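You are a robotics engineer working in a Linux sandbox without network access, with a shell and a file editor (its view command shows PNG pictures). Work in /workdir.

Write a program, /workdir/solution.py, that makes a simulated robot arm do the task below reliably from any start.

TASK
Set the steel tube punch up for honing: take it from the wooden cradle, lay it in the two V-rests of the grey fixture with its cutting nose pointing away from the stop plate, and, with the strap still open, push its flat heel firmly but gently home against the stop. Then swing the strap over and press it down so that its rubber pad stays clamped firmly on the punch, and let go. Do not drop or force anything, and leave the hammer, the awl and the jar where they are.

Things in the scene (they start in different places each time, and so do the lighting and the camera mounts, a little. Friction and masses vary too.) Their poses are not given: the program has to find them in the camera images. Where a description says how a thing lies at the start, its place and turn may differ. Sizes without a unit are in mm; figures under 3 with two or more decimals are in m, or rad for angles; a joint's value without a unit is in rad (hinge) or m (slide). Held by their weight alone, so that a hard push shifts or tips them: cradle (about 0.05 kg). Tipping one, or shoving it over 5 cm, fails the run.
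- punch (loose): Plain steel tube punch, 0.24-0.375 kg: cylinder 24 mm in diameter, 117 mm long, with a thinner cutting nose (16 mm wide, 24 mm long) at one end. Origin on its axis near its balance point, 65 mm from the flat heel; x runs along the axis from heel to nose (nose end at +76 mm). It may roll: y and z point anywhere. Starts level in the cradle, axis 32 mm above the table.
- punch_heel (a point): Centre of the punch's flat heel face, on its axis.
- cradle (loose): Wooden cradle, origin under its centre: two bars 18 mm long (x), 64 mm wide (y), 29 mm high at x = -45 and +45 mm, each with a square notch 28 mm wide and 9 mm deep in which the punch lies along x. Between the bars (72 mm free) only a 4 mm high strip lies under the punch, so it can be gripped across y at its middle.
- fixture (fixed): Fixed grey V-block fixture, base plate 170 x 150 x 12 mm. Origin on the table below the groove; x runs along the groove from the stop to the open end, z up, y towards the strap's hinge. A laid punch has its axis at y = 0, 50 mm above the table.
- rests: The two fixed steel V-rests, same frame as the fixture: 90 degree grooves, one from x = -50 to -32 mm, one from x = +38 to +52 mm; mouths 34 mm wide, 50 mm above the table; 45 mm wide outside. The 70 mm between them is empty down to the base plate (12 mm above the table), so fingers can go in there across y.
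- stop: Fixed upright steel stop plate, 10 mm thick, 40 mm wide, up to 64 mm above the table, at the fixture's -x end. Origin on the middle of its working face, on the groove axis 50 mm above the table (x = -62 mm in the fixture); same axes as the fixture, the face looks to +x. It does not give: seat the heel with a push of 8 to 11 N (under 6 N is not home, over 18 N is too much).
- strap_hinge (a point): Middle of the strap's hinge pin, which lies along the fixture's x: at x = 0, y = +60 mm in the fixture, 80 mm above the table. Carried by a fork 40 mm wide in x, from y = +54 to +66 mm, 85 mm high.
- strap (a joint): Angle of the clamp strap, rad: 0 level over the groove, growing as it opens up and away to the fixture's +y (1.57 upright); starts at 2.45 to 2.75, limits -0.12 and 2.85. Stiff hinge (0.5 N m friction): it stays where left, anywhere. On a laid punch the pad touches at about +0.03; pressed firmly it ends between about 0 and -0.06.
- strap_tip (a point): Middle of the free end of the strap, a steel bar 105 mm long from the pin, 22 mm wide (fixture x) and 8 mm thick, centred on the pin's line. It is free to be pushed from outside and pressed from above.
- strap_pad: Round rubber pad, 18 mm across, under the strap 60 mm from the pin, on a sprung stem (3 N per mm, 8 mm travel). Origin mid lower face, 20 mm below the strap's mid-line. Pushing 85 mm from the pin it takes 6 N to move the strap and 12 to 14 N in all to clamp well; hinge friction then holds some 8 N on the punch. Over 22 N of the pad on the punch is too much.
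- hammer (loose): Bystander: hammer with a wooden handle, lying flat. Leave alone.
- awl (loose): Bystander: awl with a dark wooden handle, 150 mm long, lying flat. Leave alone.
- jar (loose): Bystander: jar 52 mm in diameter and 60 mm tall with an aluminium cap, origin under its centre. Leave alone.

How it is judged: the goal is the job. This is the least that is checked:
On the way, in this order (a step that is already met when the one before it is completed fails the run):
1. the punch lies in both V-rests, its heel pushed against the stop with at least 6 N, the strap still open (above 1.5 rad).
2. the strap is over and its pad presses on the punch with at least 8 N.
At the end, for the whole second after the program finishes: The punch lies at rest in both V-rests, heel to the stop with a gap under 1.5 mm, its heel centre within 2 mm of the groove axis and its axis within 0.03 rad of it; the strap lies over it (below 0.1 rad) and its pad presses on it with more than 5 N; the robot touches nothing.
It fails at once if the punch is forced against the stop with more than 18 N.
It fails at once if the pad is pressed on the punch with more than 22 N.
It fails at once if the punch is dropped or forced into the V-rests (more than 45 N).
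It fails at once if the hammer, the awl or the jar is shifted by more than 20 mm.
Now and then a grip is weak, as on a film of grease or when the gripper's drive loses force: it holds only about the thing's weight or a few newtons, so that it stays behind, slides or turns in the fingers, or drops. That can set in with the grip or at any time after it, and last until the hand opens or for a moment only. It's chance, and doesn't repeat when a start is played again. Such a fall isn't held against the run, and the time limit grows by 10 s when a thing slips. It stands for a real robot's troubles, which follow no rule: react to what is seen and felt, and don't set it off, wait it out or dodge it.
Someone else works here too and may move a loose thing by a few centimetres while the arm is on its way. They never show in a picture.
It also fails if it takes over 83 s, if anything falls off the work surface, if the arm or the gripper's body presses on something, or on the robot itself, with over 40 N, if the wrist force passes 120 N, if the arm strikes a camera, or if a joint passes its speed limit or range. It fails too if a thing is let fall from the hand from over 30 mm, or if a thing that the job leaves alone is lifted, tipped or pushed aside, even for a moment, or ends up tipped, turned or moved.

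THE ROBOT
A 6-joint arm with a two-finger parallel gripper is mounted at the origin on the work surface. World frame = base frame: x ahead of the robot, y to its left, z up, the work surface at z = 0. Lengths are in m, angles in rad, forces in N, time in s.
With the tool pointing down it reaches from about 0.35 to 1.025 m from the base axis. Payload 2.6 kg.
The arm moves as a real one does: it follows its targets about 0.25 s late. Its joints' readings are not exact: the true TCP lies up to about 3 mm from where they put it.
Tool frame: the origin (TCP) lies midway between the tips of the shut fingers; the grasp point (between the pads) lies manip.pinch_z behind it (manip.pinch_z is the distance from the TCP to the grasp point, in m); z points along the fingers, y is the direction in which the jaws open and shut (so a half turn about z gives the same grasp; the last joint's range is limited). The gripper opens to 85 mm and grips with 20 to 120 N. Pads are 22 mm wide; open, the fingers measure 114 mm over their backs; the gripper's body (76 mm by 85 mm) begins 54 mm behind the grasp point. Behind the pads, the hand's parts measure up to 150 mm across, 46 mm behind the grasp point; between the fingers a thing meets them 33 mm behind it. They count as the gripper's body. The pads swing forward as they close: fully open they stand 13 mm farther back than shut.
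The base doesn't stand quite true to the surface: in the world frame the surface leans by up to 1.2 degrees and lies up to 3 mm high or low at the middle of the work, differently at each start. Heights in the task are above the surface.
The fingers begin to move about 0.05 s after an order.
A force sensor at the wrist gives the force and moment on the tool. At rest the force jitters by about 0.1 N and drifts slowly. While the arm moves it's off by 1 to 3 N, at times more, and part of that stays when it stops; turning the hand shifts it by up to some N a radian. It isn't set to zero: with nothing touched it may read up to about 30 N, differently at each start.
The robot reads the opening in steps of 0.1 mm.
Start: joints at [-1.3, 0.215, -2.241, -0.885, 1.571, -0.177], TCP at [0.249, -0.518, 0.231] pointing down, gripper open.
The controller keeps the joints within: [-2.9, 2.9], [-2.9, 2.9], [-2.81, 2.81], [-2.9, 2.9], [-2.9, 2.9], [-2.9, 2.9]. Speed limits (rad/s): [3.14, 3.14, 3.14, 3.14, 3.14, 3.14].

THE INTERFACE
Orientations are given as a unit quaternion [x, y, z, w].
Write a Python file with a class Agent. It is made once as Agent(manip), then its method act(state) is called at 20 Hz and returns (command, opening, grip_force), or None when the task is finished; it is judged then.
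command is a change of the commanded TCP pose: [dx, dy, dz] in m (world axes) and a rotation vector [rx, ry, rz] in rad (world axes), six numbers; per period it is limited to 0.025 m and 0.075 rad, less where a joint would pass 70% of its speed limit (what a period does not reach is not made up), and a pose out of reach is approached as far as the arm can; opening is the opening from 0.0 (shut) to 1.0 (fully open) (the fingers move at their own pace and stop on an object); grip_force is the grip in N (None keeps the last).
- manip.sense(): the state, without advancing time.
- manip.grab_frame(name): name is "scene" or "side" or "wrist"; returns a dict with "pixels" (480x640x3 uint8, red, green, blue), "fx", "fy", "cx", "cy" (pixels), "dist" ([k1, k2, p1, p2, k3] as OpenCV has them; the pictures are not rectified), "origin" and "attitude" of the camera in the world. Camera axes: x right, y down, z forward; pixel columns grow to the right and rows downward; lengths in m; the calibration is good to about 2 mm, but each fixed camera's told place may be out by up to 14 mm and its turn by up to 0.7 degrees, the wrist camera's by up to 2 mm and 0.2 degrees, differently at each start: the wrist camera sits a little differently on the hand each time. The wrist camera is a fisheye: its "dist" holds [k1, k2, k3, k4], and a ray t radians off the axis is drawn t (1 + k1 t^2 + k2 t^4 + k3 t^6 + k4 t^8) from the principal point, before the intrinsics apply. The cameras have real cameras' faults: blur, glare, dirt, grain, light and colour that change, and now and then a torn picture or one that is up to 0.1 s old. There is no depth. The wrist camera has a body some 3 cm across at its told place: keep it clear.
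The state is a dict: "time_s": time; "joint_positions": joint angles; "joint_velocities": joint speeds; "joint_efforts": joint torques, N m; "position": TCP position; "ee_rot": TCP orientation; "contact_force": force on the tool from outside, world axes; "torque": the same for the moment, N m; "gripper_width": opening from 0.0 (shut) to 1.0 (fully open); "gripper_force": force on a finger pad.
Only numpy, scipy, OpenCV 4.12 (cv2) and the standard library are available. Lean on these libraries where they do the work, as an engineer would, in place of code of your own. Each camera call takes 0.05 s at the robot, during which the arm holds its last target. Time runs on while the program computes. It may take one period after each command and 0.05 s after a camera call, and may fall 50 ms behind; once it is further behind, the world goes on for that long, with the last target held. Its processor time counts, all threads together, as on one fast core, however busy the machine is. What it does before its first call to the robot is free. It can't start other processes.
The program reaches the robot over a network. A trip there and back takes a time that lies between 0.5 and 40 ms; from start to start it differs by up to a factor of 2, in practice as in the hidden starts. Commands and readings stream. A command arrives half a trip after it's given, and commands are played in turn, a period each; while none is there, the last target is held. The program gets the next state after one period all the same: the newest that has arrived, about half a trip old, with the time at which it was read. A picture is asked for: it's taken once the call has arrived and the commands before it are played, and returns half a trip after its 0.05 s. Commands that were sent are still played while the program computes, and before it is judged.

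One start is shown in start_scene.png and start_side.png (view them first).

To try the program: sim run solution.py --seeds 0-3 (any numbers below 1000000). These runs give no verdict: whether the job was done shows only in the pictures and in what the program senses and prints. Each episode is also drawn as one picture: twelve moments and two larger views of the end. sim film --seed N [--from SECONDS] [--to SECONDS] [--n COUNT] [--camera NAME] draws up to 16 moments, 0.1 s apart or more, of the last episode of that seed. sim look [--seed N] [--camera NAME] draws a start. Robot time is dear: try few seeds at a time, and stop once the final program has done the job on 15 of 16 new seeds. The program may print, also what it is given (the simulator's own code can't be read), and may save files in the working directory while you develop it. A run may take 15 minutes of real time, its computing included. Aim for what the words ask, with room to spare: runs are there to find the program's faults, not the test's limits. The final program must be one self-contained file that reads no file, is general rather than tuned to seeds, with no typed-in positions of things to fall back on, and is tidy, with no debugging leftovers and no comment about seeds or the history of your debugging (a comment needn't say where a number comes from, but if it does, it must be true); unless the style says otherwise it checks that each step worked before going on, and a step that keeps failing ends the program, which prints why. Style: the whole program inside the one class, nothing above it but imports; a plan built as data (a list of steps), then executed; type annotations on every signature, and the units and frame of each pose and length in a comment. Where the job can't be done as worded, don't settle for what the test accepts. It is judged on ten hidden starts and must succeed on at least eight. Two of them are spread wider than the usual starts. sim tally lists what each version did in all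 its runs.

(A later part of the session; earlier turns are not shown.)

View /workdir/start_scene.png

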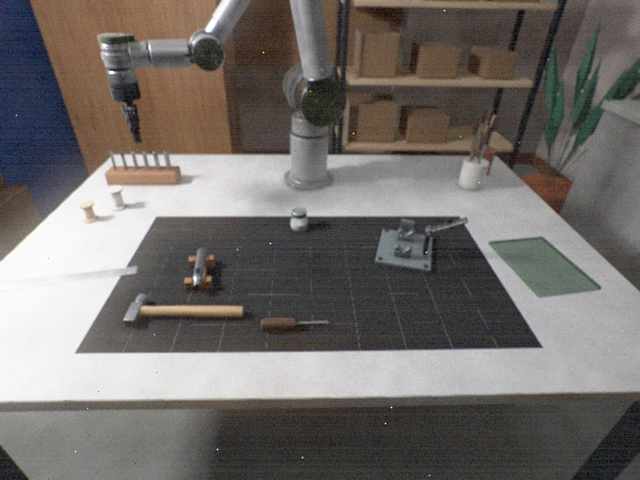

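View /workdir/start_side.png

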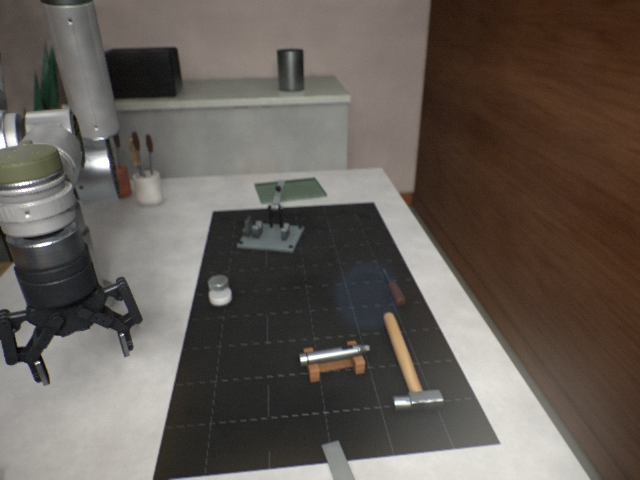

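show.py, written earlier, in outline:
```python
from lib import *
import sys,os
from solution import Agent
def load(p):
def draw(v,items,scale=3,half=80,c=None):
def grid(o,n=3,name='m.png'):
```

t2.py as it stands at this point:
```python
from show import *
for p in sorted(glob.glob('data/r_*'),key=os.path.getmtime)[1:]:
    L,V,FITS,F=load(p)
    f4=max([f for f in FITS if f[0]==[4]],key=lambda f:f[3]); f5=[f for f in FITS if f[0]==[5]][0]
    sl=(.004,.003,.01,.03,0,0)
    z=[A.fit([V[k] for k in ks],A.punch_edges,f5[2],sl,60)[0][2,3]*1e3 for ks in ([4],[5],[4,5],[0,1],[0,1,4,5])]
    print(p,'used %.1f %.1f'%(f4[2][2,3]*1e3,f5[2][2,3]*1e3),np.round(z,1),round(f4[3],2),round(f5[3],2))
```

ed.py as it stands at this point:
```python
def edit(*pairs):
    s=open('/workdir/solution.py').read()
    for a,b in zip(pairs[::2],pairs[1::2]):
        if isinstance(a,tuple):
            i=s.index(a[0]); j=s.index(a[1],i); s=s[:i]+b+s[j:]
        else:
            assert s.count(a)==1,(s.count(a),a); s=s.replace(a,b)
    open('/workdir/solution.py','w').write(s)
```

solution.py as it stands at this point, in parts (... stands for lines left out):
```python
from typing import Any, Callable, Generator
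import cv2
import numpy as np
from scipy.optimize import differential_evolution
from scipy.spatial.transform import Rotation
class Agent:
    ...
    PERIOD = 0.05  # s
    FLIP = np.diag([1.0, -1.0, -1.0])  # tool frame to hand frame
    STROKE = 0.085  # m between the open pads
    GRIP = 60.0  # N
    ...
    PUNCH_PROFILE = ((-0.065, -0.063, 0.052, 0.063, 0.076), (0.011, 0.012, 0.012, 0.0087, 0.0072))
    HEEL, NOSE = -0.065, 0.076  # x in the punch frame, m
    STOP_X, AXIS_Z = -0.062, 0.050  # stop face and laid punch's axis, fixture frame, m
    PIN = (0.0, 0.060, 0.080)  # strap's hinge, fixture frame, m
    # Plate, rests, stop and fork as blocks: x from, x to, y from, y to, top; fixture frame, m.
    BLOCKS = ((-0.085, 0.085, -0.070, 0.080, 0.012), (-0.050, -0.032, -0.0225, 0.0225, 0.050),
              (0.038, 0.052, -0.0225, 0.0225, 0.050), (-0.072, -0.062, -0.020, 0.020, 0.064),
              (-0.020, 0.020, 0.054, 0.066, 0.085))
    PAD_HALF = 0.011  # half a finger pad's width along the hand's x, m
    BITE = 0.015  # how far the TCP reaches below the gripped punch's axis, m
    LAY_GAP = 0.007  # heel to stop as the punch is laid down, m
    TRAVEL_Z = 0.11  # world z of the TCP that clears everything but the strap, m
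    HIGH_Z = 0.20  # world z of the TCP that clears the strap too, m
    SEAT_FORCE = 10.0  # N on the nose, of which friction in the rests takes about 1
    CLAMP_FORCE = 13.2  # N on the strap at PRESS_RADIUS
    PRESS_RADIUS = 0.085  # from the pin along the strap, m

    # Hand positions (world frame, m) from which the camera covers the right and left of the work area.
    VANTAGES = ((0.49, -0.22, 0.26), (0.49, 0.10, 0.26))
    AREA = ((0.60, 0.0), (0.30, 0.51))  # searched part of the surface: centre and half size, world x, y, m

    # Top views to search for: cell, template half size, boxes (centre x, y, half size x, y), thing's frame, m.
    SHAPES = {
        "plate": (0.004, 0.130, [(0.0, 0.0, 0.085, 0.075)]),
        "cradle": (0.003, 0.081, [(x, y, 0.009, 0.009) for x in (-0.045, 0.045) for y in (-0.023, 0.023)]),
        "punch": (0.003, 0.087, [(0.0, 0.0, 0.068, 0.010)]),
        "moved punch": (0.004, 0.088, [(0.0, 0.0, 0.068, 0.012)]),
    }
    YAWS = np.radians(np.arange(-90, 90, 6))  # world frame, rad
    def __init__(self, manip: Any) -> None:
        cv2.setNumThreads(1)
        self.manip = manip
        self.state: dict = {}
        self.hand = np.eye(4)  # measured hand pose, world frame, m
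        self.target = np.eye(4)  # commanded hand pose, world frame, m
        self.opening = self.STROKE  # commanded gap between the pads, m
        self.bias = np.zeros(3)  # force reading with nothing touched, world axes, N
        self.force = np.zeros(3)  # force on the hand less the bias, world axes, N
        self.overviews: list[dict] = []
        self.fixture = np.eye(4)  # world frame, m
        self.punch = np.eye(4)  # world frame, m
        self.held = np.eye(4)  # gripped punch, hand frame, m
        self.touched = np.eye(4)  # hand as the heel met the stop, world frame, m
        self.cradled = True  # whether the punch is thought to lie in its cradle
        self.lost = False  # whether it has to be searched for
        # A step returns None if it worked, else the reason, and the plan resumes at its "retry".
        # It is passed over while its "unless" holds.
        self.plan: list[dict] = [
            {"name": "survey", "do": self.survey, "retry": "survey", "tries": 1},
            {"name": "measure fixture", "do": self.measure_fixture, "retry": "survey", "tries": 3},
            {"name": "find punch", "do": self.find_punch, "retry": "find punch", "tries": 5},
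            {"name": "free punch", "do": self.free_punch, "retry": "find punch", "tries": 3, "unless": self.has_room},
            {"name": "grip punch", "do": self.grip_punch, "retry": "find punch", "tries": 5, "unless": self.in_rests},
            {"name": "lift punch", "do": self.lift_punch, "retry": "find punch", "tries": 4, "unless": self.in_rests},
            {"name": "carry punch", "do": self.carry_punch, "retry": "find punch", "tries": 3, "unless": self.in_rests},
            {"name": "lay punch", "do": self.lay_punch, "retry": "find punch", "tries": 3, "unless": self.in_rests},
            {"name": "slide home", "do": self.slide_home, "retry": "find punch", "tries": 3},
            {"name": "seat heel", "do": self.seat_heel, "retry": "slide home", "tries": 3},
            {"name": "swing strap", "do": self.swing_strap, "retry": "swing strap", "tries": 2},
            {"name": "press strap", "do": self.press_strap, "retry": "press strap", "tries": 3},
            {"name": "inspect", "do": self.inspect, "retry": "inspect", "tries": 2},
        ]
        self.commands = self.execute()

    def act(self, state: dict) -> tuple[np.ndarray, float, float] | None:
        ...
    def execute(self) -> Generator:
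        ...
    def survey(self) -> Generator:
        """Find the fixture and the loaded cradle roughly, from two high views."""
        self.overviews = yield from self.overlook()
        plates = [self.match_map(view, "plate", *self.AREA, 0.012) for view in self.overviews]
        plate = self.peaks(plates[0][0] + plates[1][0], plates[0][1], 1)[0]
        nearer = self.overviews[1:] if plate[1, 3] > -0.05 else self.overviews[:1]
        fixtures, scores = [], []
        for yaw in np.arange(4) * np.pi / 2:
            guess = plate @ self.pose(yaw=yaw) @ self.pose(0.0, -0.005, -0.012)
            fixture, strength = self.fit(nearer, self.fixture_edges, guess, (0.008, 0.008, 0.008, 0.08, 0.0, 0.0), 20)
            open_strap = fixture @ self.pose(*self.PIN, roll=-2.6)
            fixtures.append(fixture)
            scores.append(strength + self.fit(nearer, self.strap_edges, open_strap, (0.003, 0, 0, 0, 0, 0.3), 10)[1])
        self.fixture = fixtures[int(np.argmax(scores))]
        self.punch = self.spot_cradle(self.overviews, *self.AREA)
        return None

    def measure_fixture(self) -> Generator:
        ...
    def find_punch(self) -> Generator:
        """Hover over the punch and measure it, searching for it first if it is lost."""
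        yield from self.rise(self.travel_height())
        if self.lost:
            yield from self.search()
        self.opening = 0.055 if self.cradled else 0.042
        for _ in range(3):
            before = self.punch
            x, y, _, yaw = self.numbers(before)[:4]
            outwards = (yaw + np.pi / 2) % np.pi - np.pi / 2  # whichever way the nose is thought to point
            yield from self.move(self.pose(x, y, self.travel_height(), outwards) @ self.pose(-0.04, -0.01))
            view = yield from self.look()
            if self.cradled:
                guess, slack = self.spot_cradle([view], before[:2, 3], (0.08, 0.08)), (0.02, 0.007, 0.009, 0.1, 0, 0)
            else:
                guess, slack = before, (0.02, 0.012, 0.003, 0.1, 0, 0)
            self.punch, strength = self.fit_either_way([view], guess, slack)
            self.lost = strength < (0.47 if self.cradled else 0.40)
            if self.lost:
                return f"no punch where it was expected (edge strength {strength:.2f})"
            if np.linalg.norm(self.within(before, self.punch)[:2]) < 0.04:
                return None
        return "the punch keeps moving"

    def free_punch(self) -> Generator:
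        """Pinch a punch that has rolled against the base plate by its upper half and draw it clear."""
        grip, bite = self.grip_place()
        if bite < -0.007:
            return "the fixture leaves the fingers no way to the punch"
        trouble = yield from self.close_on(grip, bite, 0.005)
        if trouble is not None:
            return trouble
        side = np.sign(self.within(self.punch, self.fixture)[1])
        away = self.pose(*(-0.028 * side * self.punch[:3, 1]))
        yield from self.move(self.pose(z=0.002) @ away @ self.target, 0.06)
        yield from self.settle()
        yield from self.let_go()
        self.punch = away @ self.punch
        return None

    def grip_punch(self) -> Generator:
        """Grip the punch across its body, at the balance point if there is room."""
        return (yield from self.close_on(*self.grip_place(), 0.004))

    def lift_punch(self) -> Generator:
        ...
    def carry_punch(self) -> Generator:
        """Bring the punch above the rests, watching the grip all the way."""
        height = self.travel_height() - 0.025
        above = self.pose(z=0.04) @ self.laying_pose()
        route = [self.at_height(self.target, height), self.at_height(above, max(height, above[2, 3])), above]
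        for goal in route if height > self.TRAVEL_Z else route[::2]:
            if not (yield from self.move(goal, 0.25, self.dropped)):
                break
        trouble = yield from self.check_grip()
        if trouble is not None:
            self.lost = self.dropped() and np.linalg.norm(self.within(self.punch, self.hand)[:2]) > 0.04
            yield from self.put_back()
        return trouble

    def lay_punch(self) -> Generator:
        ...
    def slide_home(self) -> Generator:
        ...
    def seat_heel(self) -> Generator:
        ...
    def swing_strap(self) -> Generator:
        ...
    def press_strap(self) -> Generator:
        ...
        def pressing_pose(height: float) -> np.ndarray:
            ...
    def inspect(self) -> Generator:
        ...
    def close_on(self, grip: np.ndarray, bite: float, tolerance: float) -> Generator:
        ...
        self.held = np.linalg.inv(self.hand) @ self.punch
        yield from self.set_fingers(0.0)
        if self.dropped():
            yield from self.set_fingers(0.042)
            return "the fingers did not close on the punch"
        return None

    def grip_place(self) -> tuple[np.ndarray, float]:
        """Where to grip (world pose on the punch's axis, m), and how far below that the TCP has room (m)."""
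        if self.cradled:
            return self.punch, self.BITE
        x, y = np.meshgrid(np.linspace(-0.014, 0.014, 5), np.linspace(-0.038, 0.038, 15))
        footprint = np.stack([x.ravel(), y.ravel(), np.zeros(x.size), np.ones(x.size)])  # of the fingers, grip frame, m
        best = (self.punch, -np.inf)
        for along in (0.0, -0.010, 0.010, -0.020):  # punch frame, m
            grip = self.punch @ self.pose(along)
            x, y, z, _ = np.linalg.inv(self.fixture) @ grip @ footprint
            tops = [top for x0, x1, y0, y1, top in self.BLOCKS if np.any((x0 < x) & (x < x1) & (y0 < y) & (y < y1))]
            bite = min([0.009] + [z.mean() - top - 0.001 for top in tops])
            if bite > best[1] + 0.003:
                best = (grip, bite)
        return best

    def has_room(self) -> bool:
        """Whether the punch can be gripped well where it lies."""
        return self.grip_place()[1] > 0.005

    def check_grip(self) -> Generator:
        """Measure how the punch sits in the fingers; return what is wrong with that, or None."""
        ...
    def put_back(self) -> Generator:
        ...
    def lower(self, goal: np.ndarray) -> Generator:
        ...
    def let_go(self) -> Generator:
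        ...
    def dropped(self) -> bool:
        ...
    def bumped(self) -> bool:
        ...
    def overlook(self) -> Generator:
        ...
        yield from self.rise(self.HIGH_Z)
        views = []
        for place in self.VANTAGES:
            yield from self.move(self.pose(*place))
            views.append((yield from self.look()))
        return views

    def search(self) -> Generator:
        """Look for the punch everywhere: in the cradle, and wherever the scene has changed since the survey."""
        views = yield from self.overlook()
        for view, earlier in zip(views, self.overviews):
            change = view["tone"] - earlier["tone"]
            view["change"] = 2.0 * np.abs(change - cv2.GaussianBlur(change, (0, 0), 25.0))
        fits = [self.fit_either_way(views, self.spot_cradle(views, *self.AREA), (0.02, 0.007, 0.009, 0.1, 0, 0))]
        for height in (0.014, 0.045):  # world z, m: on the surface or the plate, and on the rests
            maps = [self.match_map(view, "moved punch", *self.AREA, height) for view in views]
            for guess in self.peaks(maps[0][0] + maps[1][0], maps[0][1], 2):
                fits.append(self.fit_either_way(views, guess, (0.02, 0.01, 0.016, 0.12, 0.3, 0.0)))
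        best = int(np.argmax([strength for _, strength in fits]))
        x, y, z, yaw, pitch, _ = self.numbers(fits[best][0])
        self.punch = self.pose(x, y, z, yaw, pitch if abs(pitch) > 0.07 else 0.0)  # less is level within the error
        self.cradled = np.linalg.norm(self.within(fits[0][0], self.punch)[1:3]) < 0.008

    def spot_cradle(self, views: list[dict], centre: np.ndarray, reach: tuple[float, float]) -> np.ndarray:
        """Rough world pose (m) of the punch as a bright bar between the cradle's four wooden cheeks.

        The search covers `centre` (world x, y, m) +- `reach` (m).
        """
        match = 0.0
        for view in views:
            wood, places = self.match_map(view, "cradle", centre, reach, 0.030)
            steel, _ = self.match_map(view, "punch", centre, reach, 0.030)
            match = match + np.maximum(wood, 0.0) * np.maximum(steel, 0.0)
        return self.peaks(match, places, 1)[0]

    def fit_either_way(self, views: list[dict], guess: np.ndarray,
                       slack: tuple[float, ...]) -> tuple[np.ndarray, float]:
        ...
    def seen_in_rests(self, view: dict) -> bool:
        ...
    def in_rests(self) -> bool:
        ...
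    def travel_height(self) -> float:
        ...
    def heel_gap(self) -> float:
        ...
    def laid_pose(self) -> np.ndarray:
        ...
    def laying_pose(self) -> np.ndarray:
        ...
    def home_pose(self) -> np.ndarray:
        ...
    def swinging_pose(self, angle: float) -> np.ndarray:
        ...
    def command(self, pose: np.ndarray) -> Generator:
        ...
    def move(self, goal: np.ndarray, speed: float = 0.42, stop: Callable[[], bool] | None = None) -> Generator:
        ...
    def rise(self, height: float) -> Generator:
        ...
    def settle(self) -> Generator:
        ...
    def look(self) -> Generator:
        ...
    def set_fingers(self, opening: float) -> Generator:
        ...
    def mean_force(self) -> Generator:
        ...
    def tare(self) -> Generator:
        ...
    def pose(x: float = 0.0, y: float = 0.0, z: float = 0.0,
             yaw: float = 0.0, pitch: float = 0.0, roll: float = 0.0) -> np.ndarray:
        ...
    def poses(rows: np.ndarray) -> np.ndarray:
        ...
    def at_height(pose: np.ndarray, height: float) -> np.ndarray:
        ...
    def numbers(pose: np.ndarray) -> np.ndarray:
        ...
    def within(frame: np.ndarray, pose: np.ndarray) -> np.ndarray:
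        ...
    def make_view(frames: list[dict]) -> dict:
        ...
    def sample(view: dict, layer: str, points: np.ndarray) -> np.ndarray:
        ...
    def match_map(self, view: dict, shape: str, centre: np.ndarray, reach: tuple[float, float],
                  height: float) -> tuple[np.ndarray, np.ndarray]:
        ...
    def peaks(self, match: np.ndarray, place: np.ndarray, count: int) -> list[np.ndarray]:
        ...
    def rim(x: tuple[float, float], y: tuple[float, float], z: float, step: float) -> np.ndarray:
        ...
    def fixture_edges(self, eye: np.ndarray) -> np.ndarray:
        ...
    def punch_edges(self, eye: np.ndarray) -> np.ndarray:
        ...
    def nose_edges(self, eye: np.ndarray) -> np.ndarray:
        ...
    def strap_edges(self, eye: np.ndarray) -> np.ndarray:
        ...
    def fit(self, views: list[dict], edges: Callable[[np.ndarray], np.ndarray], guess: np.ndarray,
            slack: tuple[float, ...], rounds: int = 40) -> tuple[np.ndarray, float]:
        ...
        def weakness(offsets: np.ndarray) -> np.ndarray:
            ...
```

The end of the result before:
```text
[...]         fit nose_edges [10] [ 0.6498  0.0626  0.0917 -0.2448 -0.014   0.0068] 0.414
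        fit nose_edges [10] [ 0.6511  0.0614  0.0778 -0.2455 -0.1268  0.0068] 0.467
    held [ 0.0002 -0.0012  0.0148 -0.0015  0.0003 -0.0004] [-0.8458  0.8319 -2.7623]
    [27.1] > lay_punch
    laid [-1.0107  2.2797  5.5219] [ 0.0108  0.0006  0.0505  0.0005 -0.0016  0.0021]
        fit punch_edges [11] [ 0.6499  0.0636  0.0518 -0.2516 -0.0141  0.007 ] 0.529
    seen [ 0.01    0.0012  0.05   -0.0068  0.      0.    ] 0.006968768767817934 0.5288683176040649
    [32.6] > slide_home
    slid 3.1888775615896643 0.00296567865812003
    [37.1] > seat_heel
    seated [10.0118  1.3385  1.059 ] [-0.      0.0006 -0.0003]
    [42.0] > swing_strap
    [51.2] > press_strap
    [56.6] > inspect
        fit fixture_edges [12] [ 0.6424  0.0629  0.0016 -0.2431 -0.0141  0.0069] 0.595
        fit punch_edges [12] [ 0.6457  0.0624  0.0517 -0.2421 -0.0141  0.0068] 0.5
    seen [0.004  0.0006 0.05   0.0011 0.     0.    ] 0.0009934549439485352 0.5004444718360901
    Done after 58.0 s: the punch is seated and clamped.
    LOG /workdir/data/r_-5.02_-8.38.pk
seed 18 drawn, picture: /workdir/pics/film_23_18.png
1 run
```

```bash
cd /workdir; cat > t2.py <<'E'
from show import *
o=[]
for p in ('r_-2.02_-1.84','r_5.19_-1.33','r_11.77_1.61'):
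    L,V,FITS,F=load(f'data/{p}.pk')
    o+=[cv2.resize(gam(V[k]['colour'][60:360,120:520,::-1].astype(np.uint8),.75),None,fx=1.25,fy=1.25,interpolation=cv2.INTER_CUBIC) for k in (7,9,10)]
grid(o)
E
python3 t2.py
```

View /workdir/m.png

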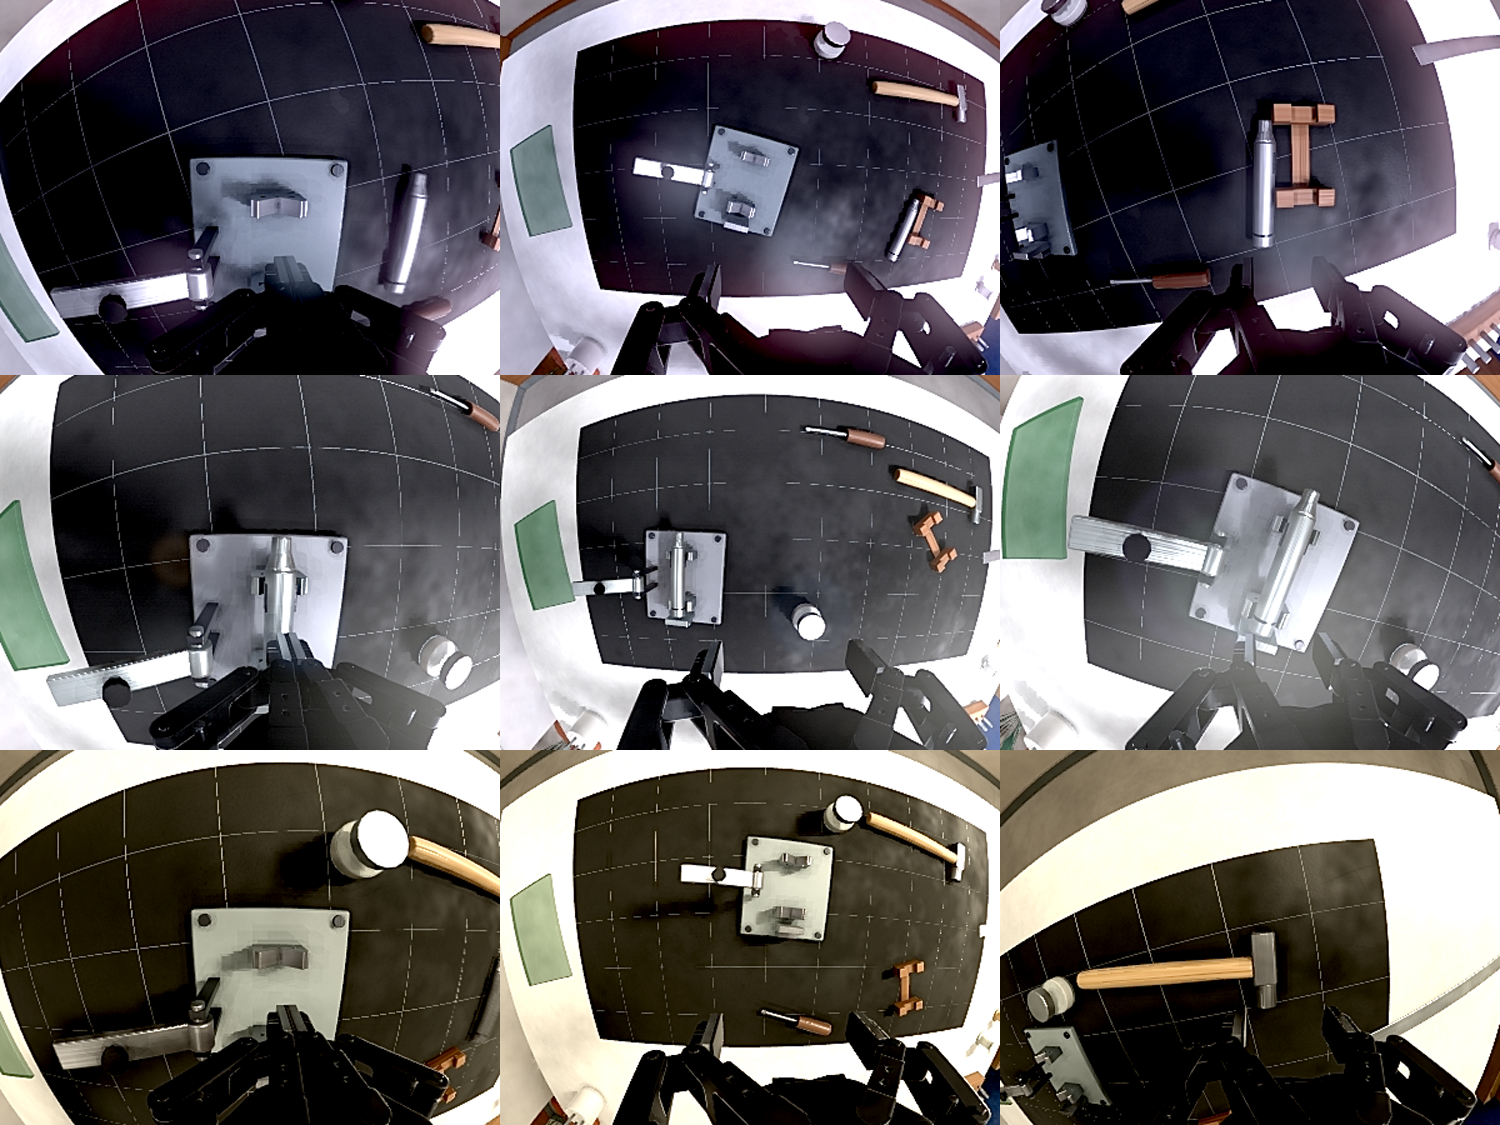

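```bash
cd /workdir; cat > t2.py <<'E'
from show import *
for p in sorted(glob.glob('data/r_*'),key=os.path.getmtime)[1:]:
    L,V,FITS,F=load(p)
    m=0;pl=0
    for v in V[:2]:
        w,P=A.match_map(v,'cradle',*A.AREA,.03); s,_=A.match_map(v,'punch',*A.AREA,.03); m=m+np.maximum(w,0)*np.maximum(s,0)
        a,Q=A.match_map(v,'plate',*A.AREA,.012); pl=pl+a
    def two(m,P):
        m=m.max(0); b=np.unravel_index(m.argmax(),m.shape); return m[b].round(2),m[np.linalg.norm(P-P[b],axis=2)>.1].max().round(2),P[b][:2]
    sc=[FITS[i][3]+FITS[i+1][3] for i in (0,2,4,6)]
    print(p,*two(m,P),*two(pl,Q),np.round(sorted(sc)[::-1][:2],2))
E
python3 t2.py
```

View /workdir/pics/film_22_17.png

```text
data/r_2.52_-8.42.pk 0.41 0.11 [ 0.486 -0.246] 1.51 0.97 [0.5  0.22] [1.45 0.64]
data/r_2.03_-10.57.pk 0.35 0.06 [ 0.513 -0.372] 1.55 0.86 [0.576 0.092] [1.4  0.72]
data/r_-4.67_11.99.pk 0.47 0.06 [ 0.513 -0.243] 1.52 0.89 [0.556 0.14 ] [1.22 0.74]
data/r_3.05_15.61.pk 0.42 0.06 [ 0.429 -0.342] 1.55 0.97 [0.624 0.064] [1.39 0.71]
data/r_-4.68_-3.12.pk 0.48 0.09 [ 0.495 -0.156] 1.48 0.95 [0.664 0.052] [1.27 0.66]
data/r_-0.20_0.39.pk 0.39 0.09 [ 0.453 -0.294] 1.59 0.84 [0.516 0.168] [1.47 0.68]
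data/r_-7.04_4.52.pk 0.53 0.1 [ 0.459 -0.234] 1.58 1.19 [0.576 0.068] [1.41 0.75]
data/r_3.76_11.71.pk 0.5 0.09 [ 0.561 -0.234] 1.5 1.0 [0.476 0.088] [1.42 0.67]
data/r_-2.32_20.53.pk 0.56 0.09 [ 0.477 -0.129] 1.65 0.97 [0.608 0.06 ] [1.4  0.71]
data/r_5.82_4.42.pk 0.55 0.1 [ 0.624 -0.171] 1.58 0.94 [0.652 0.052] [1.31 0.79]
data/r_-2.02_-1.84.pk 0.51 0.12 [ 0.456 -0.24 ] 1.45 1.03 [0.52  0.136] [1.36 0.68]
data/r_11.77_1.61.pk 0.49 0.19 [ 0.417 -0.216] 1.62 0.97 [0.6  0.06] [1.43 0.7 ]
data/r_5.19_-1.33.pk 0.37 0.07 [ 0.576 -0.255] 1.54 0.97 [0.484 0.248] [1.23 0.76]
data/r_-5.02_-8.38.pk 0.51 0.09 [ 0.525 -0.135] 1.54 0.93 [0.64  0.068] [1.33 0.74]
```

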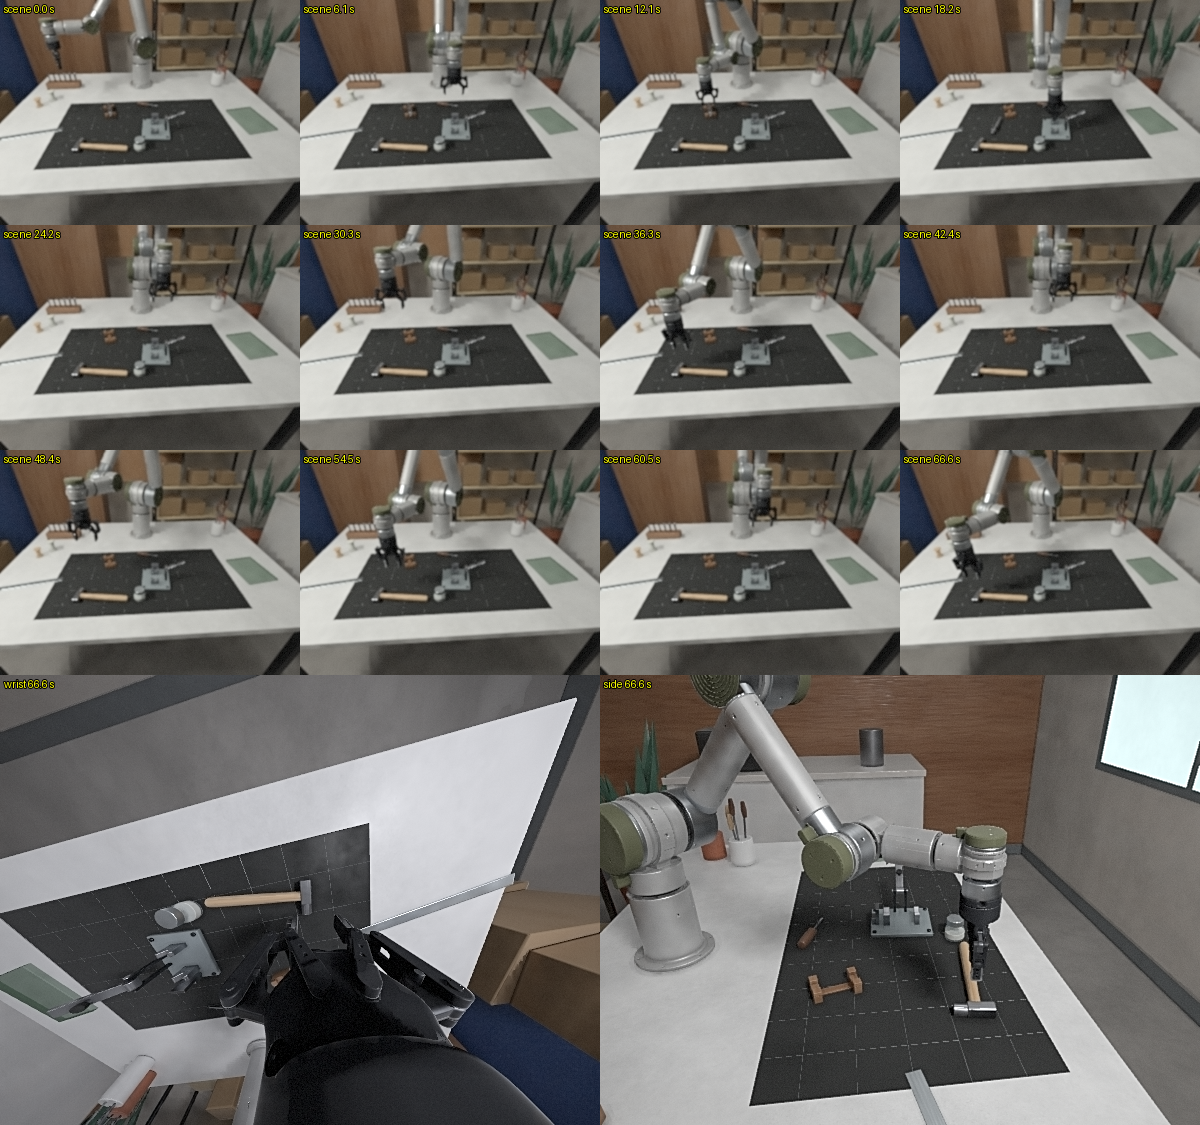

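```bash
cd /workdir; python3 - <<'E'
from ed import edit
edit(
('    def search(self)','    def spot_cradle'),'''    def search(self, views: list[dict]) -> bool:
        """Find the punch in fresh overviews: in the cradle, or where the scene has changed since the survey."""
        near = (self.cradle[:2, 3], (0.10, 0.10))
        self.punch, strength = self.fit_either_way(views, self.spot_cradle(views, *near), (0.02, 0.007, 0.009, 0.1, 0, 0))
        self.cradled = strength > 0.5
        if self.cradled:
            return True
        wood = [self.match_map(view, "cradle", *near, 0.030) for view in views]
        self.cradle = self.peaks(wood[0][0] + wood[1][0], wood[0][1], 1)[0]
        for view, earlier in zip(views, self.overviews):
            tone = view["tone"] - cv2.GaussianBlur(view["tone"] - earlier["tone"], (0, 0), 25.0)  # same light
            shift = np.ones((3, 3))  # an edge that is merely a pixel off is no change
            view["change"] = 2.0 * np.maximum(np.maximum(tone - cv2.dilate(earlier["tone"], shift),
                                                         cv2.erode(earlier["tone"], shift) - tone), 0.0)
        fits = [self.fit_either_way(views, self.laid_pose(), (0.018, 0.003, 0.0, 0.03, 0.0, 0.0))]
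        for height in (0.014, 0.045):  # world z, m: on the surface or the plate, and propped up on something
            maps = [self.match_map(view, "moved punch", *self.SEARCH_AREA, height) for view in views]
            for guess in self.peaks(maps[0][0] + maps[1][0], maps[0][1], 2):
                fits.append(self.fit_either_way(views, guess, (0.02, 0.01, 0.016, 0.12, 0.3, 0.0)))
        scores = []
        for punch, strength in fits:
            axis = punch[:3, 3] + np.linspace(self.HEEL, self.NOSE, 30)[None, :, None] * punch[:3, 0]
            changed = min(np.mean(np.minimum(self.sample(view, "change", axis), 0.3)) / 0.3 for view in views)
            scores.append(strength * min(1.0, changed / 0.3))
            print(self.numbers(punch), strength, changed)
        scores[0] *= 1.25  # outlines are faint against the bright plate, and this place is the likelier one
        x, y, z, yaw, pitch, _ = self.numbers(fits[int(np.argmax(scores))][0])
        self.punch = self.pose(x, y, z, yaw, pitch if abs(pitch) > 0.07 else 0.0)  # less is level within the error
        return max(scores) > 0.42

''',
'''        if self.lost:
            yield from self.search()
''','''        if self.lost and not self.search((yield from self.overlook())):
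            return "the punch is nowhere to be seen"
''',
'''        self.punch = self.spot_cradle(self.overviews, *self.AREA)''','''        self.punch = self.cradle = self.spot_cradle(self.overviews, *self.AREA)''',
'''        self.held = np.eye(4)''','''        self.cradle = np.eye(4)  # the punch's place in the cradle, world frame, m
        self.held = np.eye(4)''',
'''
    # Top views''','''    SEARCH_AREA = ((0.58, 0.0), (0.36, 0.66))  # the same for a punch that has rolled away

    # Top views''',
'''            if np.linalg.norm(self.within(before, self.punch)[:2]) < 0.04:
''','''            if self.cradled:
                self.cradle = self.punch
            if np.linalg.norm(self.within(before, self.punch)[:2]) < 0.04:
''',
('    def free_punch','        yield from self.move(self.pose(z=0.002)'),'''    def free_punch(self) -> Generator:
        """Pinch a punch that has rolled against something wherever the fingers can reach, and draw it clear."""
        grip, bite = self.grip_place((0.0, -0.012, 0.012, -0.024, 0.024, -0.036, 0.036, -0.050))
        if bite < -0.007:
            return "the fingers have no way to the punch"
        trouble = yield from self.close_on(grip, bite, 0.005)
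        if trouble is not None:
            return trouble
        obstacle = min((self.within(self.punch, thing)[:2] for thing in (self.fixture, self.cradle)), key=np.linalg.norm)
        away = self.pose(*(-0.034 * np.sign(obstacle[1]) * self.punch[:3, 1]))
''',
'*self.grip_place(), 0.004','*self.grip_place(self.GRIP_STATIONS), 0.004',
'self.grip_place()[1] > 0.005','self.grip_place(self.GRIP_STATIONS)[1] > 0.005',
('    def grip_place','    def has_room'),'''    def grip_place(self, stations: tuple[float, ...]) -> tuple[np.ndarray, float]:
        """The first of `stations` (x in the punch frame, m) that leaves the fingers about the most room.

        Returns its world pose (m) and how far below it the TCP can go (m).
        """
        if self.cradled:
            return self.punch, self.BITE
        x, y = np.meshgrid(np.linspace(-0.015, 0.015, 5), np.linspace(-0.038, 0.038, 15))
        footprint = np.stack([x.ravel(), y.ravel(), np.zeros(x.size), np.ones(x.size)])  # of the fingers, grip frame, m
        best = (self.punch, -np.inf)
        for station in stations:
            grip, bite = self.punch @ self.pose(station), 0.009
            for frame, blocks in ((self.fixture, self.BLOCKS), (self.cradle, self.CRADLE_BLOCKS)):
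                x, y, z, _ = np.linalg.inv(frame) @ grip @ footprint
                for x0, x1, y0, y1, top in blocks:
                    if np.any((x0 < x) & (x < x1) & (y0 < y) & (y < y1)):
                        bite = min(bite, z.mean() - top - 0.001)
            if bite > best[1] + 0.003:
                best = (grip, bite)
        return best

''',
'''    PAD_HALF =''','''    # The cradle's bars likewise, in the frame of a punch lying in it, m.
    CRADLE_BLOCKS = ((-0.056, -0.034, -0.034, 0.034, -0.003), (0.034, 0.056, -0.034, 0.034, -0.003))
    GRIP_STATIONS = (0.0, -0.010, 0.010, -0.020)  # x in the punch frame, m: grips that fit between the rests
    PAD_HALF =''',
'above = self.pose(z=0.04) @','above = self.pose(z=0.036) @')
E
cat > t2.py <<'E'
from show import *
for p in sorted(glob.glob('data/r_*'),key=os.path.getmtime)[1:]:
    L,V,FITS,F=load(p)
    A.fixture=F
    print(p,'empty rests',[round(A.fit([v],A.punch_edges,A.laid_pose(),(0.016, 0.006, 0.0, 0.07, 0.0, 0.0))[1],2) for v in V[2:4]])
    if not any(f[0]==[8,9] for f in FITS): continue
    A.overviews=V[:2]; A.cradle=[f for f in FITS if f[0]==[5]][0][2]
    r=A.search(V[8:10]); print('=>',r,A.cradled,A.numbers(A.punch),A.in_rests(),A.has_room(),A.grip_place((0.0, -0.012, 0.012, -0.024, 0.024, -0.036, 0.036, -0.050))[1],A.numbers(A.cradle))
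E
python3 t2.py
```

```text
data/r_2.52_-8.42.pk empty rests [0.21, 0.2]
data/r_2.03_-10.57.pk empty rests [0.26, 0.22]
data/r_-4.67_11.99.pk empty rests [0.18, 0.22]
data/r_3.05_15.61.pk empty rests [0.23, 0.23]
[ 0.6193  0.0649  0.0477 -0.2132  0.012  -0.0049] 0.31491443514823914 0.012786769
[ 0.4913 -0.0208  0.0141  0.1574  0.01    0.    ] 0.7043072879314423 1.0000001
[ 0.4263 -0.3131  0.03   -2.6427  0.1959  0.    ] 0.4242737740278244 0.26553303
[ 0.4346 -0.3311  0.029  -2.6555  0.1264  0.    ] 0.45636898279190063 0.40861902
[ 0.4019 -0.3473  0.029   0.4248  0.1704  0.    ] 0.4042123258113861 0.43126863
=> True False [ 0.4913 -0.0208  0.0141  0.1574  0.      0.    ] False True 0.009 [ 0.4286 -0.3297  0.03    0.5236  0.      0.    ]
data/r_-4.68_-3.12.pk empty rests [0.23, 0.2]
[ 0.6587  0.0499  0.0458  0.1885  0.0162 -0.0089] 0.24849485605955124 0.039942693
[ 0.5429 -0.0633  0.0147  0.3036  0.0505  0.    ] 0.6555022597312927 1.0000001
[ 0.528  -0.0678  0.0164  0.3166  0.0036  0.    ] 0.5260866284370422 0.9541305
[ 0.5122 -0.1469  0.0291 -2.6031  0.2234  0.    ] 0.38227570056915283 0.3724152
[ 0.4766 -0.1708  0.0343  0.4332 -0.2192  0.    ] 0.28005997836589813 0.24821511
=> True False [ 0.5429 -0.0633  0.0147  0.3036  0.      0.    ] False True 0.009 [ 0.501  -0.1528  0.03    0.4189  0.      0.    ]
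data/r_-0.20_0.39.pk empty rests [0.24, 0.24]
[ 0.521   0.1635  0.0481  0.2076  0.0176 -0.0148] 0.2880450114607811 0.01068457
[ 0.5028  0.0711  0.0119  0.0013 -0.0188 -0.    ] 0.7272132933139801 1.0000001
[ 0.488   0.0711  0.0117 -0.0122 -0.0796  0.    ] 0.5922435224056244 0.9804612
[ 0.4534 -0.2769  0.029   2.737   0.2144  0.    ] 0.4143914133310318 0.33659667
[ 0.415  -0.2634  0.0299 -0.5692  0.2988  0.    ] 0.32472454011440277 0.39726374
=> True False [0.5028 0.0711 0.0119 0.0013 0.     0.    ] False False -0.0011216253292479937 [ 0.4573 -0.2854  0.03   -0.5236  0.      0.    ]
data/r_-7.04_4.52.pk empty rests [0.2, 0.21]
[ 0.5799  0.0679  0.0439 -0.2709 -0.0067 -0.0174] 0.257379949092865 0.035453863
[ 0.5564 -0.0178  0.0124 -0.3342  0.0591  0.    ] 0.6609570384025574 0.9845356
[ 0.5826 -0.0248  0.0138  2.858   0.0092  0.    ] 0.5440435111522675 0.88669723
[ 0.4646 -0.2294  0.0351 -0.9371  0.2855  0.    ] 0.3674912005662918 0.80505186
[ 0.924  -0.2324  0.0347 -1.6904 -0.1343  0.    ] 0.30709199607372284 0.0006009006
=> True False [ 0.5564 -0.0178  0.0124 -0.3342  0.      0.    ] False False 0.003996732358529356 [ 0.4644 -0.2284  0.03   -0.8378  0.      0.    ]
data/r_3.76_11.71.pk empty rests [0.28, 0.21]
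[ 0.4834  0.0883  0.0482 -0.2119 -0.0124 -0.0177] 0.27028176933526993 0.06250247
[ 0.5382 -0.0093  0.0131 -0.1579 -0.0636  0.    ] 0.7058712542057037 0.9919714
[ 0.5142 -0.0052  0.0109 -0.1821 -0.1118 -0.    ] 0.5291748046875 0.9136564
[ 0.5772 -0.2281  0.0291 -0.0136 -0.0561  0.    ] 0.4270348399877548 0.41139287
[ 0.5442 -0.2302  0.029  -0.0936  0.2678 -0.    ] 0.3635442554950714 0.64056367
=> True False [ 0.5382 -0.0093  0.0131 -0.1579  0.      0.    ] False False 0.009 [ 0.5621 -0.2301  0.03    0.      0.      0.    ]
data/r_-2.32_20.53.pk empty rests [0.24, 0.23]
data/r_5.82_4.42.pk empty rests [0.28, 0.21]
data/r_-2.02_-1.84.pk empty rests [0.25, 0.23]
[ 0.5202  0.1304  0.0478  2.9024 -0.0048 -0.0132] 0.30072730779647827 0.013146418
[ 0.4268 -0.201   0.011  -0.2851 -0.031  -0.    ] 0.6578484773635864 0.94946826
[ 0.454  -0.2079  0.0174  2.8638  0.0937  0.    ] 0.5646804869174957 0.9024557
[ 0.4974 -0.2585  0.0322 -1.9481  0.141   0.    ] 0.2914596199989319 0.29789087
[ 0.7459 -0.4461  0.0378 -3.0665  0.0406  0.    ] 0.3022528141736984 0.0012034811
=> True False [ 0.4268 -0.201   0.011  -0.2851  0.      0.    ] False False 0.009 [ 0.4562 -0.2441  0.03   -0.2094  0.      0.    ]
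data/r_11.77_1.61.pk empty rests [0.24, 0.23]
[ 0.5932  0.061   0.0501 -0.0517 -0.001   0.0166] 0.2860098034143448 0.0559126
[ 0.4237 -0.1857  0.0296 -2.9286  0.2544  0.    ] 0.3033338040113449 0.5367273
[ 0.4057 -0.1947  0.03    0.5101 -0.2981  0.    ] 0.3433157727122307 0.47010952
[ 0.4365 -0.2101  0.0375 -2.8871  0.2993  0.    ] 0.38692186772823334 0.59453636
[ 0.3787 -0.2263  0.0522  0.2635  0.298   0.    ] 0.393802285194397 0.48143166
=> False False [ 0.3787 -0.2263  0.0522  0.2635  0.298   0.    ] False True 0.009 [ 0.425  -0.2117  0.03    0.2094  0.      0.    ]
data/r_5.19_-1.33.pk empty rests [0.23, 0.2]
[ 0.493   0.2504  0.0495 -0.1028 -0.0011 -0.0212] 0.5036879330873489 0.8131481
[ 0.4859  0.2985  0.0179 -0.4262 -0.2538 -0.    ] 0.4313524514436722 0.47800478
[ 0.5665 -0.2677  0.0187  1.1749 -0.2942  0.    ] 0.38596774637699127 0.4539613
[0.4897 0.2612 0.0468 0.2482 0.2691 0.    ] 0.4877683222293854 0.6904189
[ 0.6364 -0.458   0.0472  0.1031 -0.0984  0.    ] 0.2479352355003357 0.17554691
=> True False [ 0.493   0.2504  0.0495 -0.1028  0.      0.    ] True True 0.009 [ 0.5748 -0.2525  0.03    0.733   0.      0.    ]
data/r_-5.02_-8.38.pk empty rests [0.2, 0.22]
```

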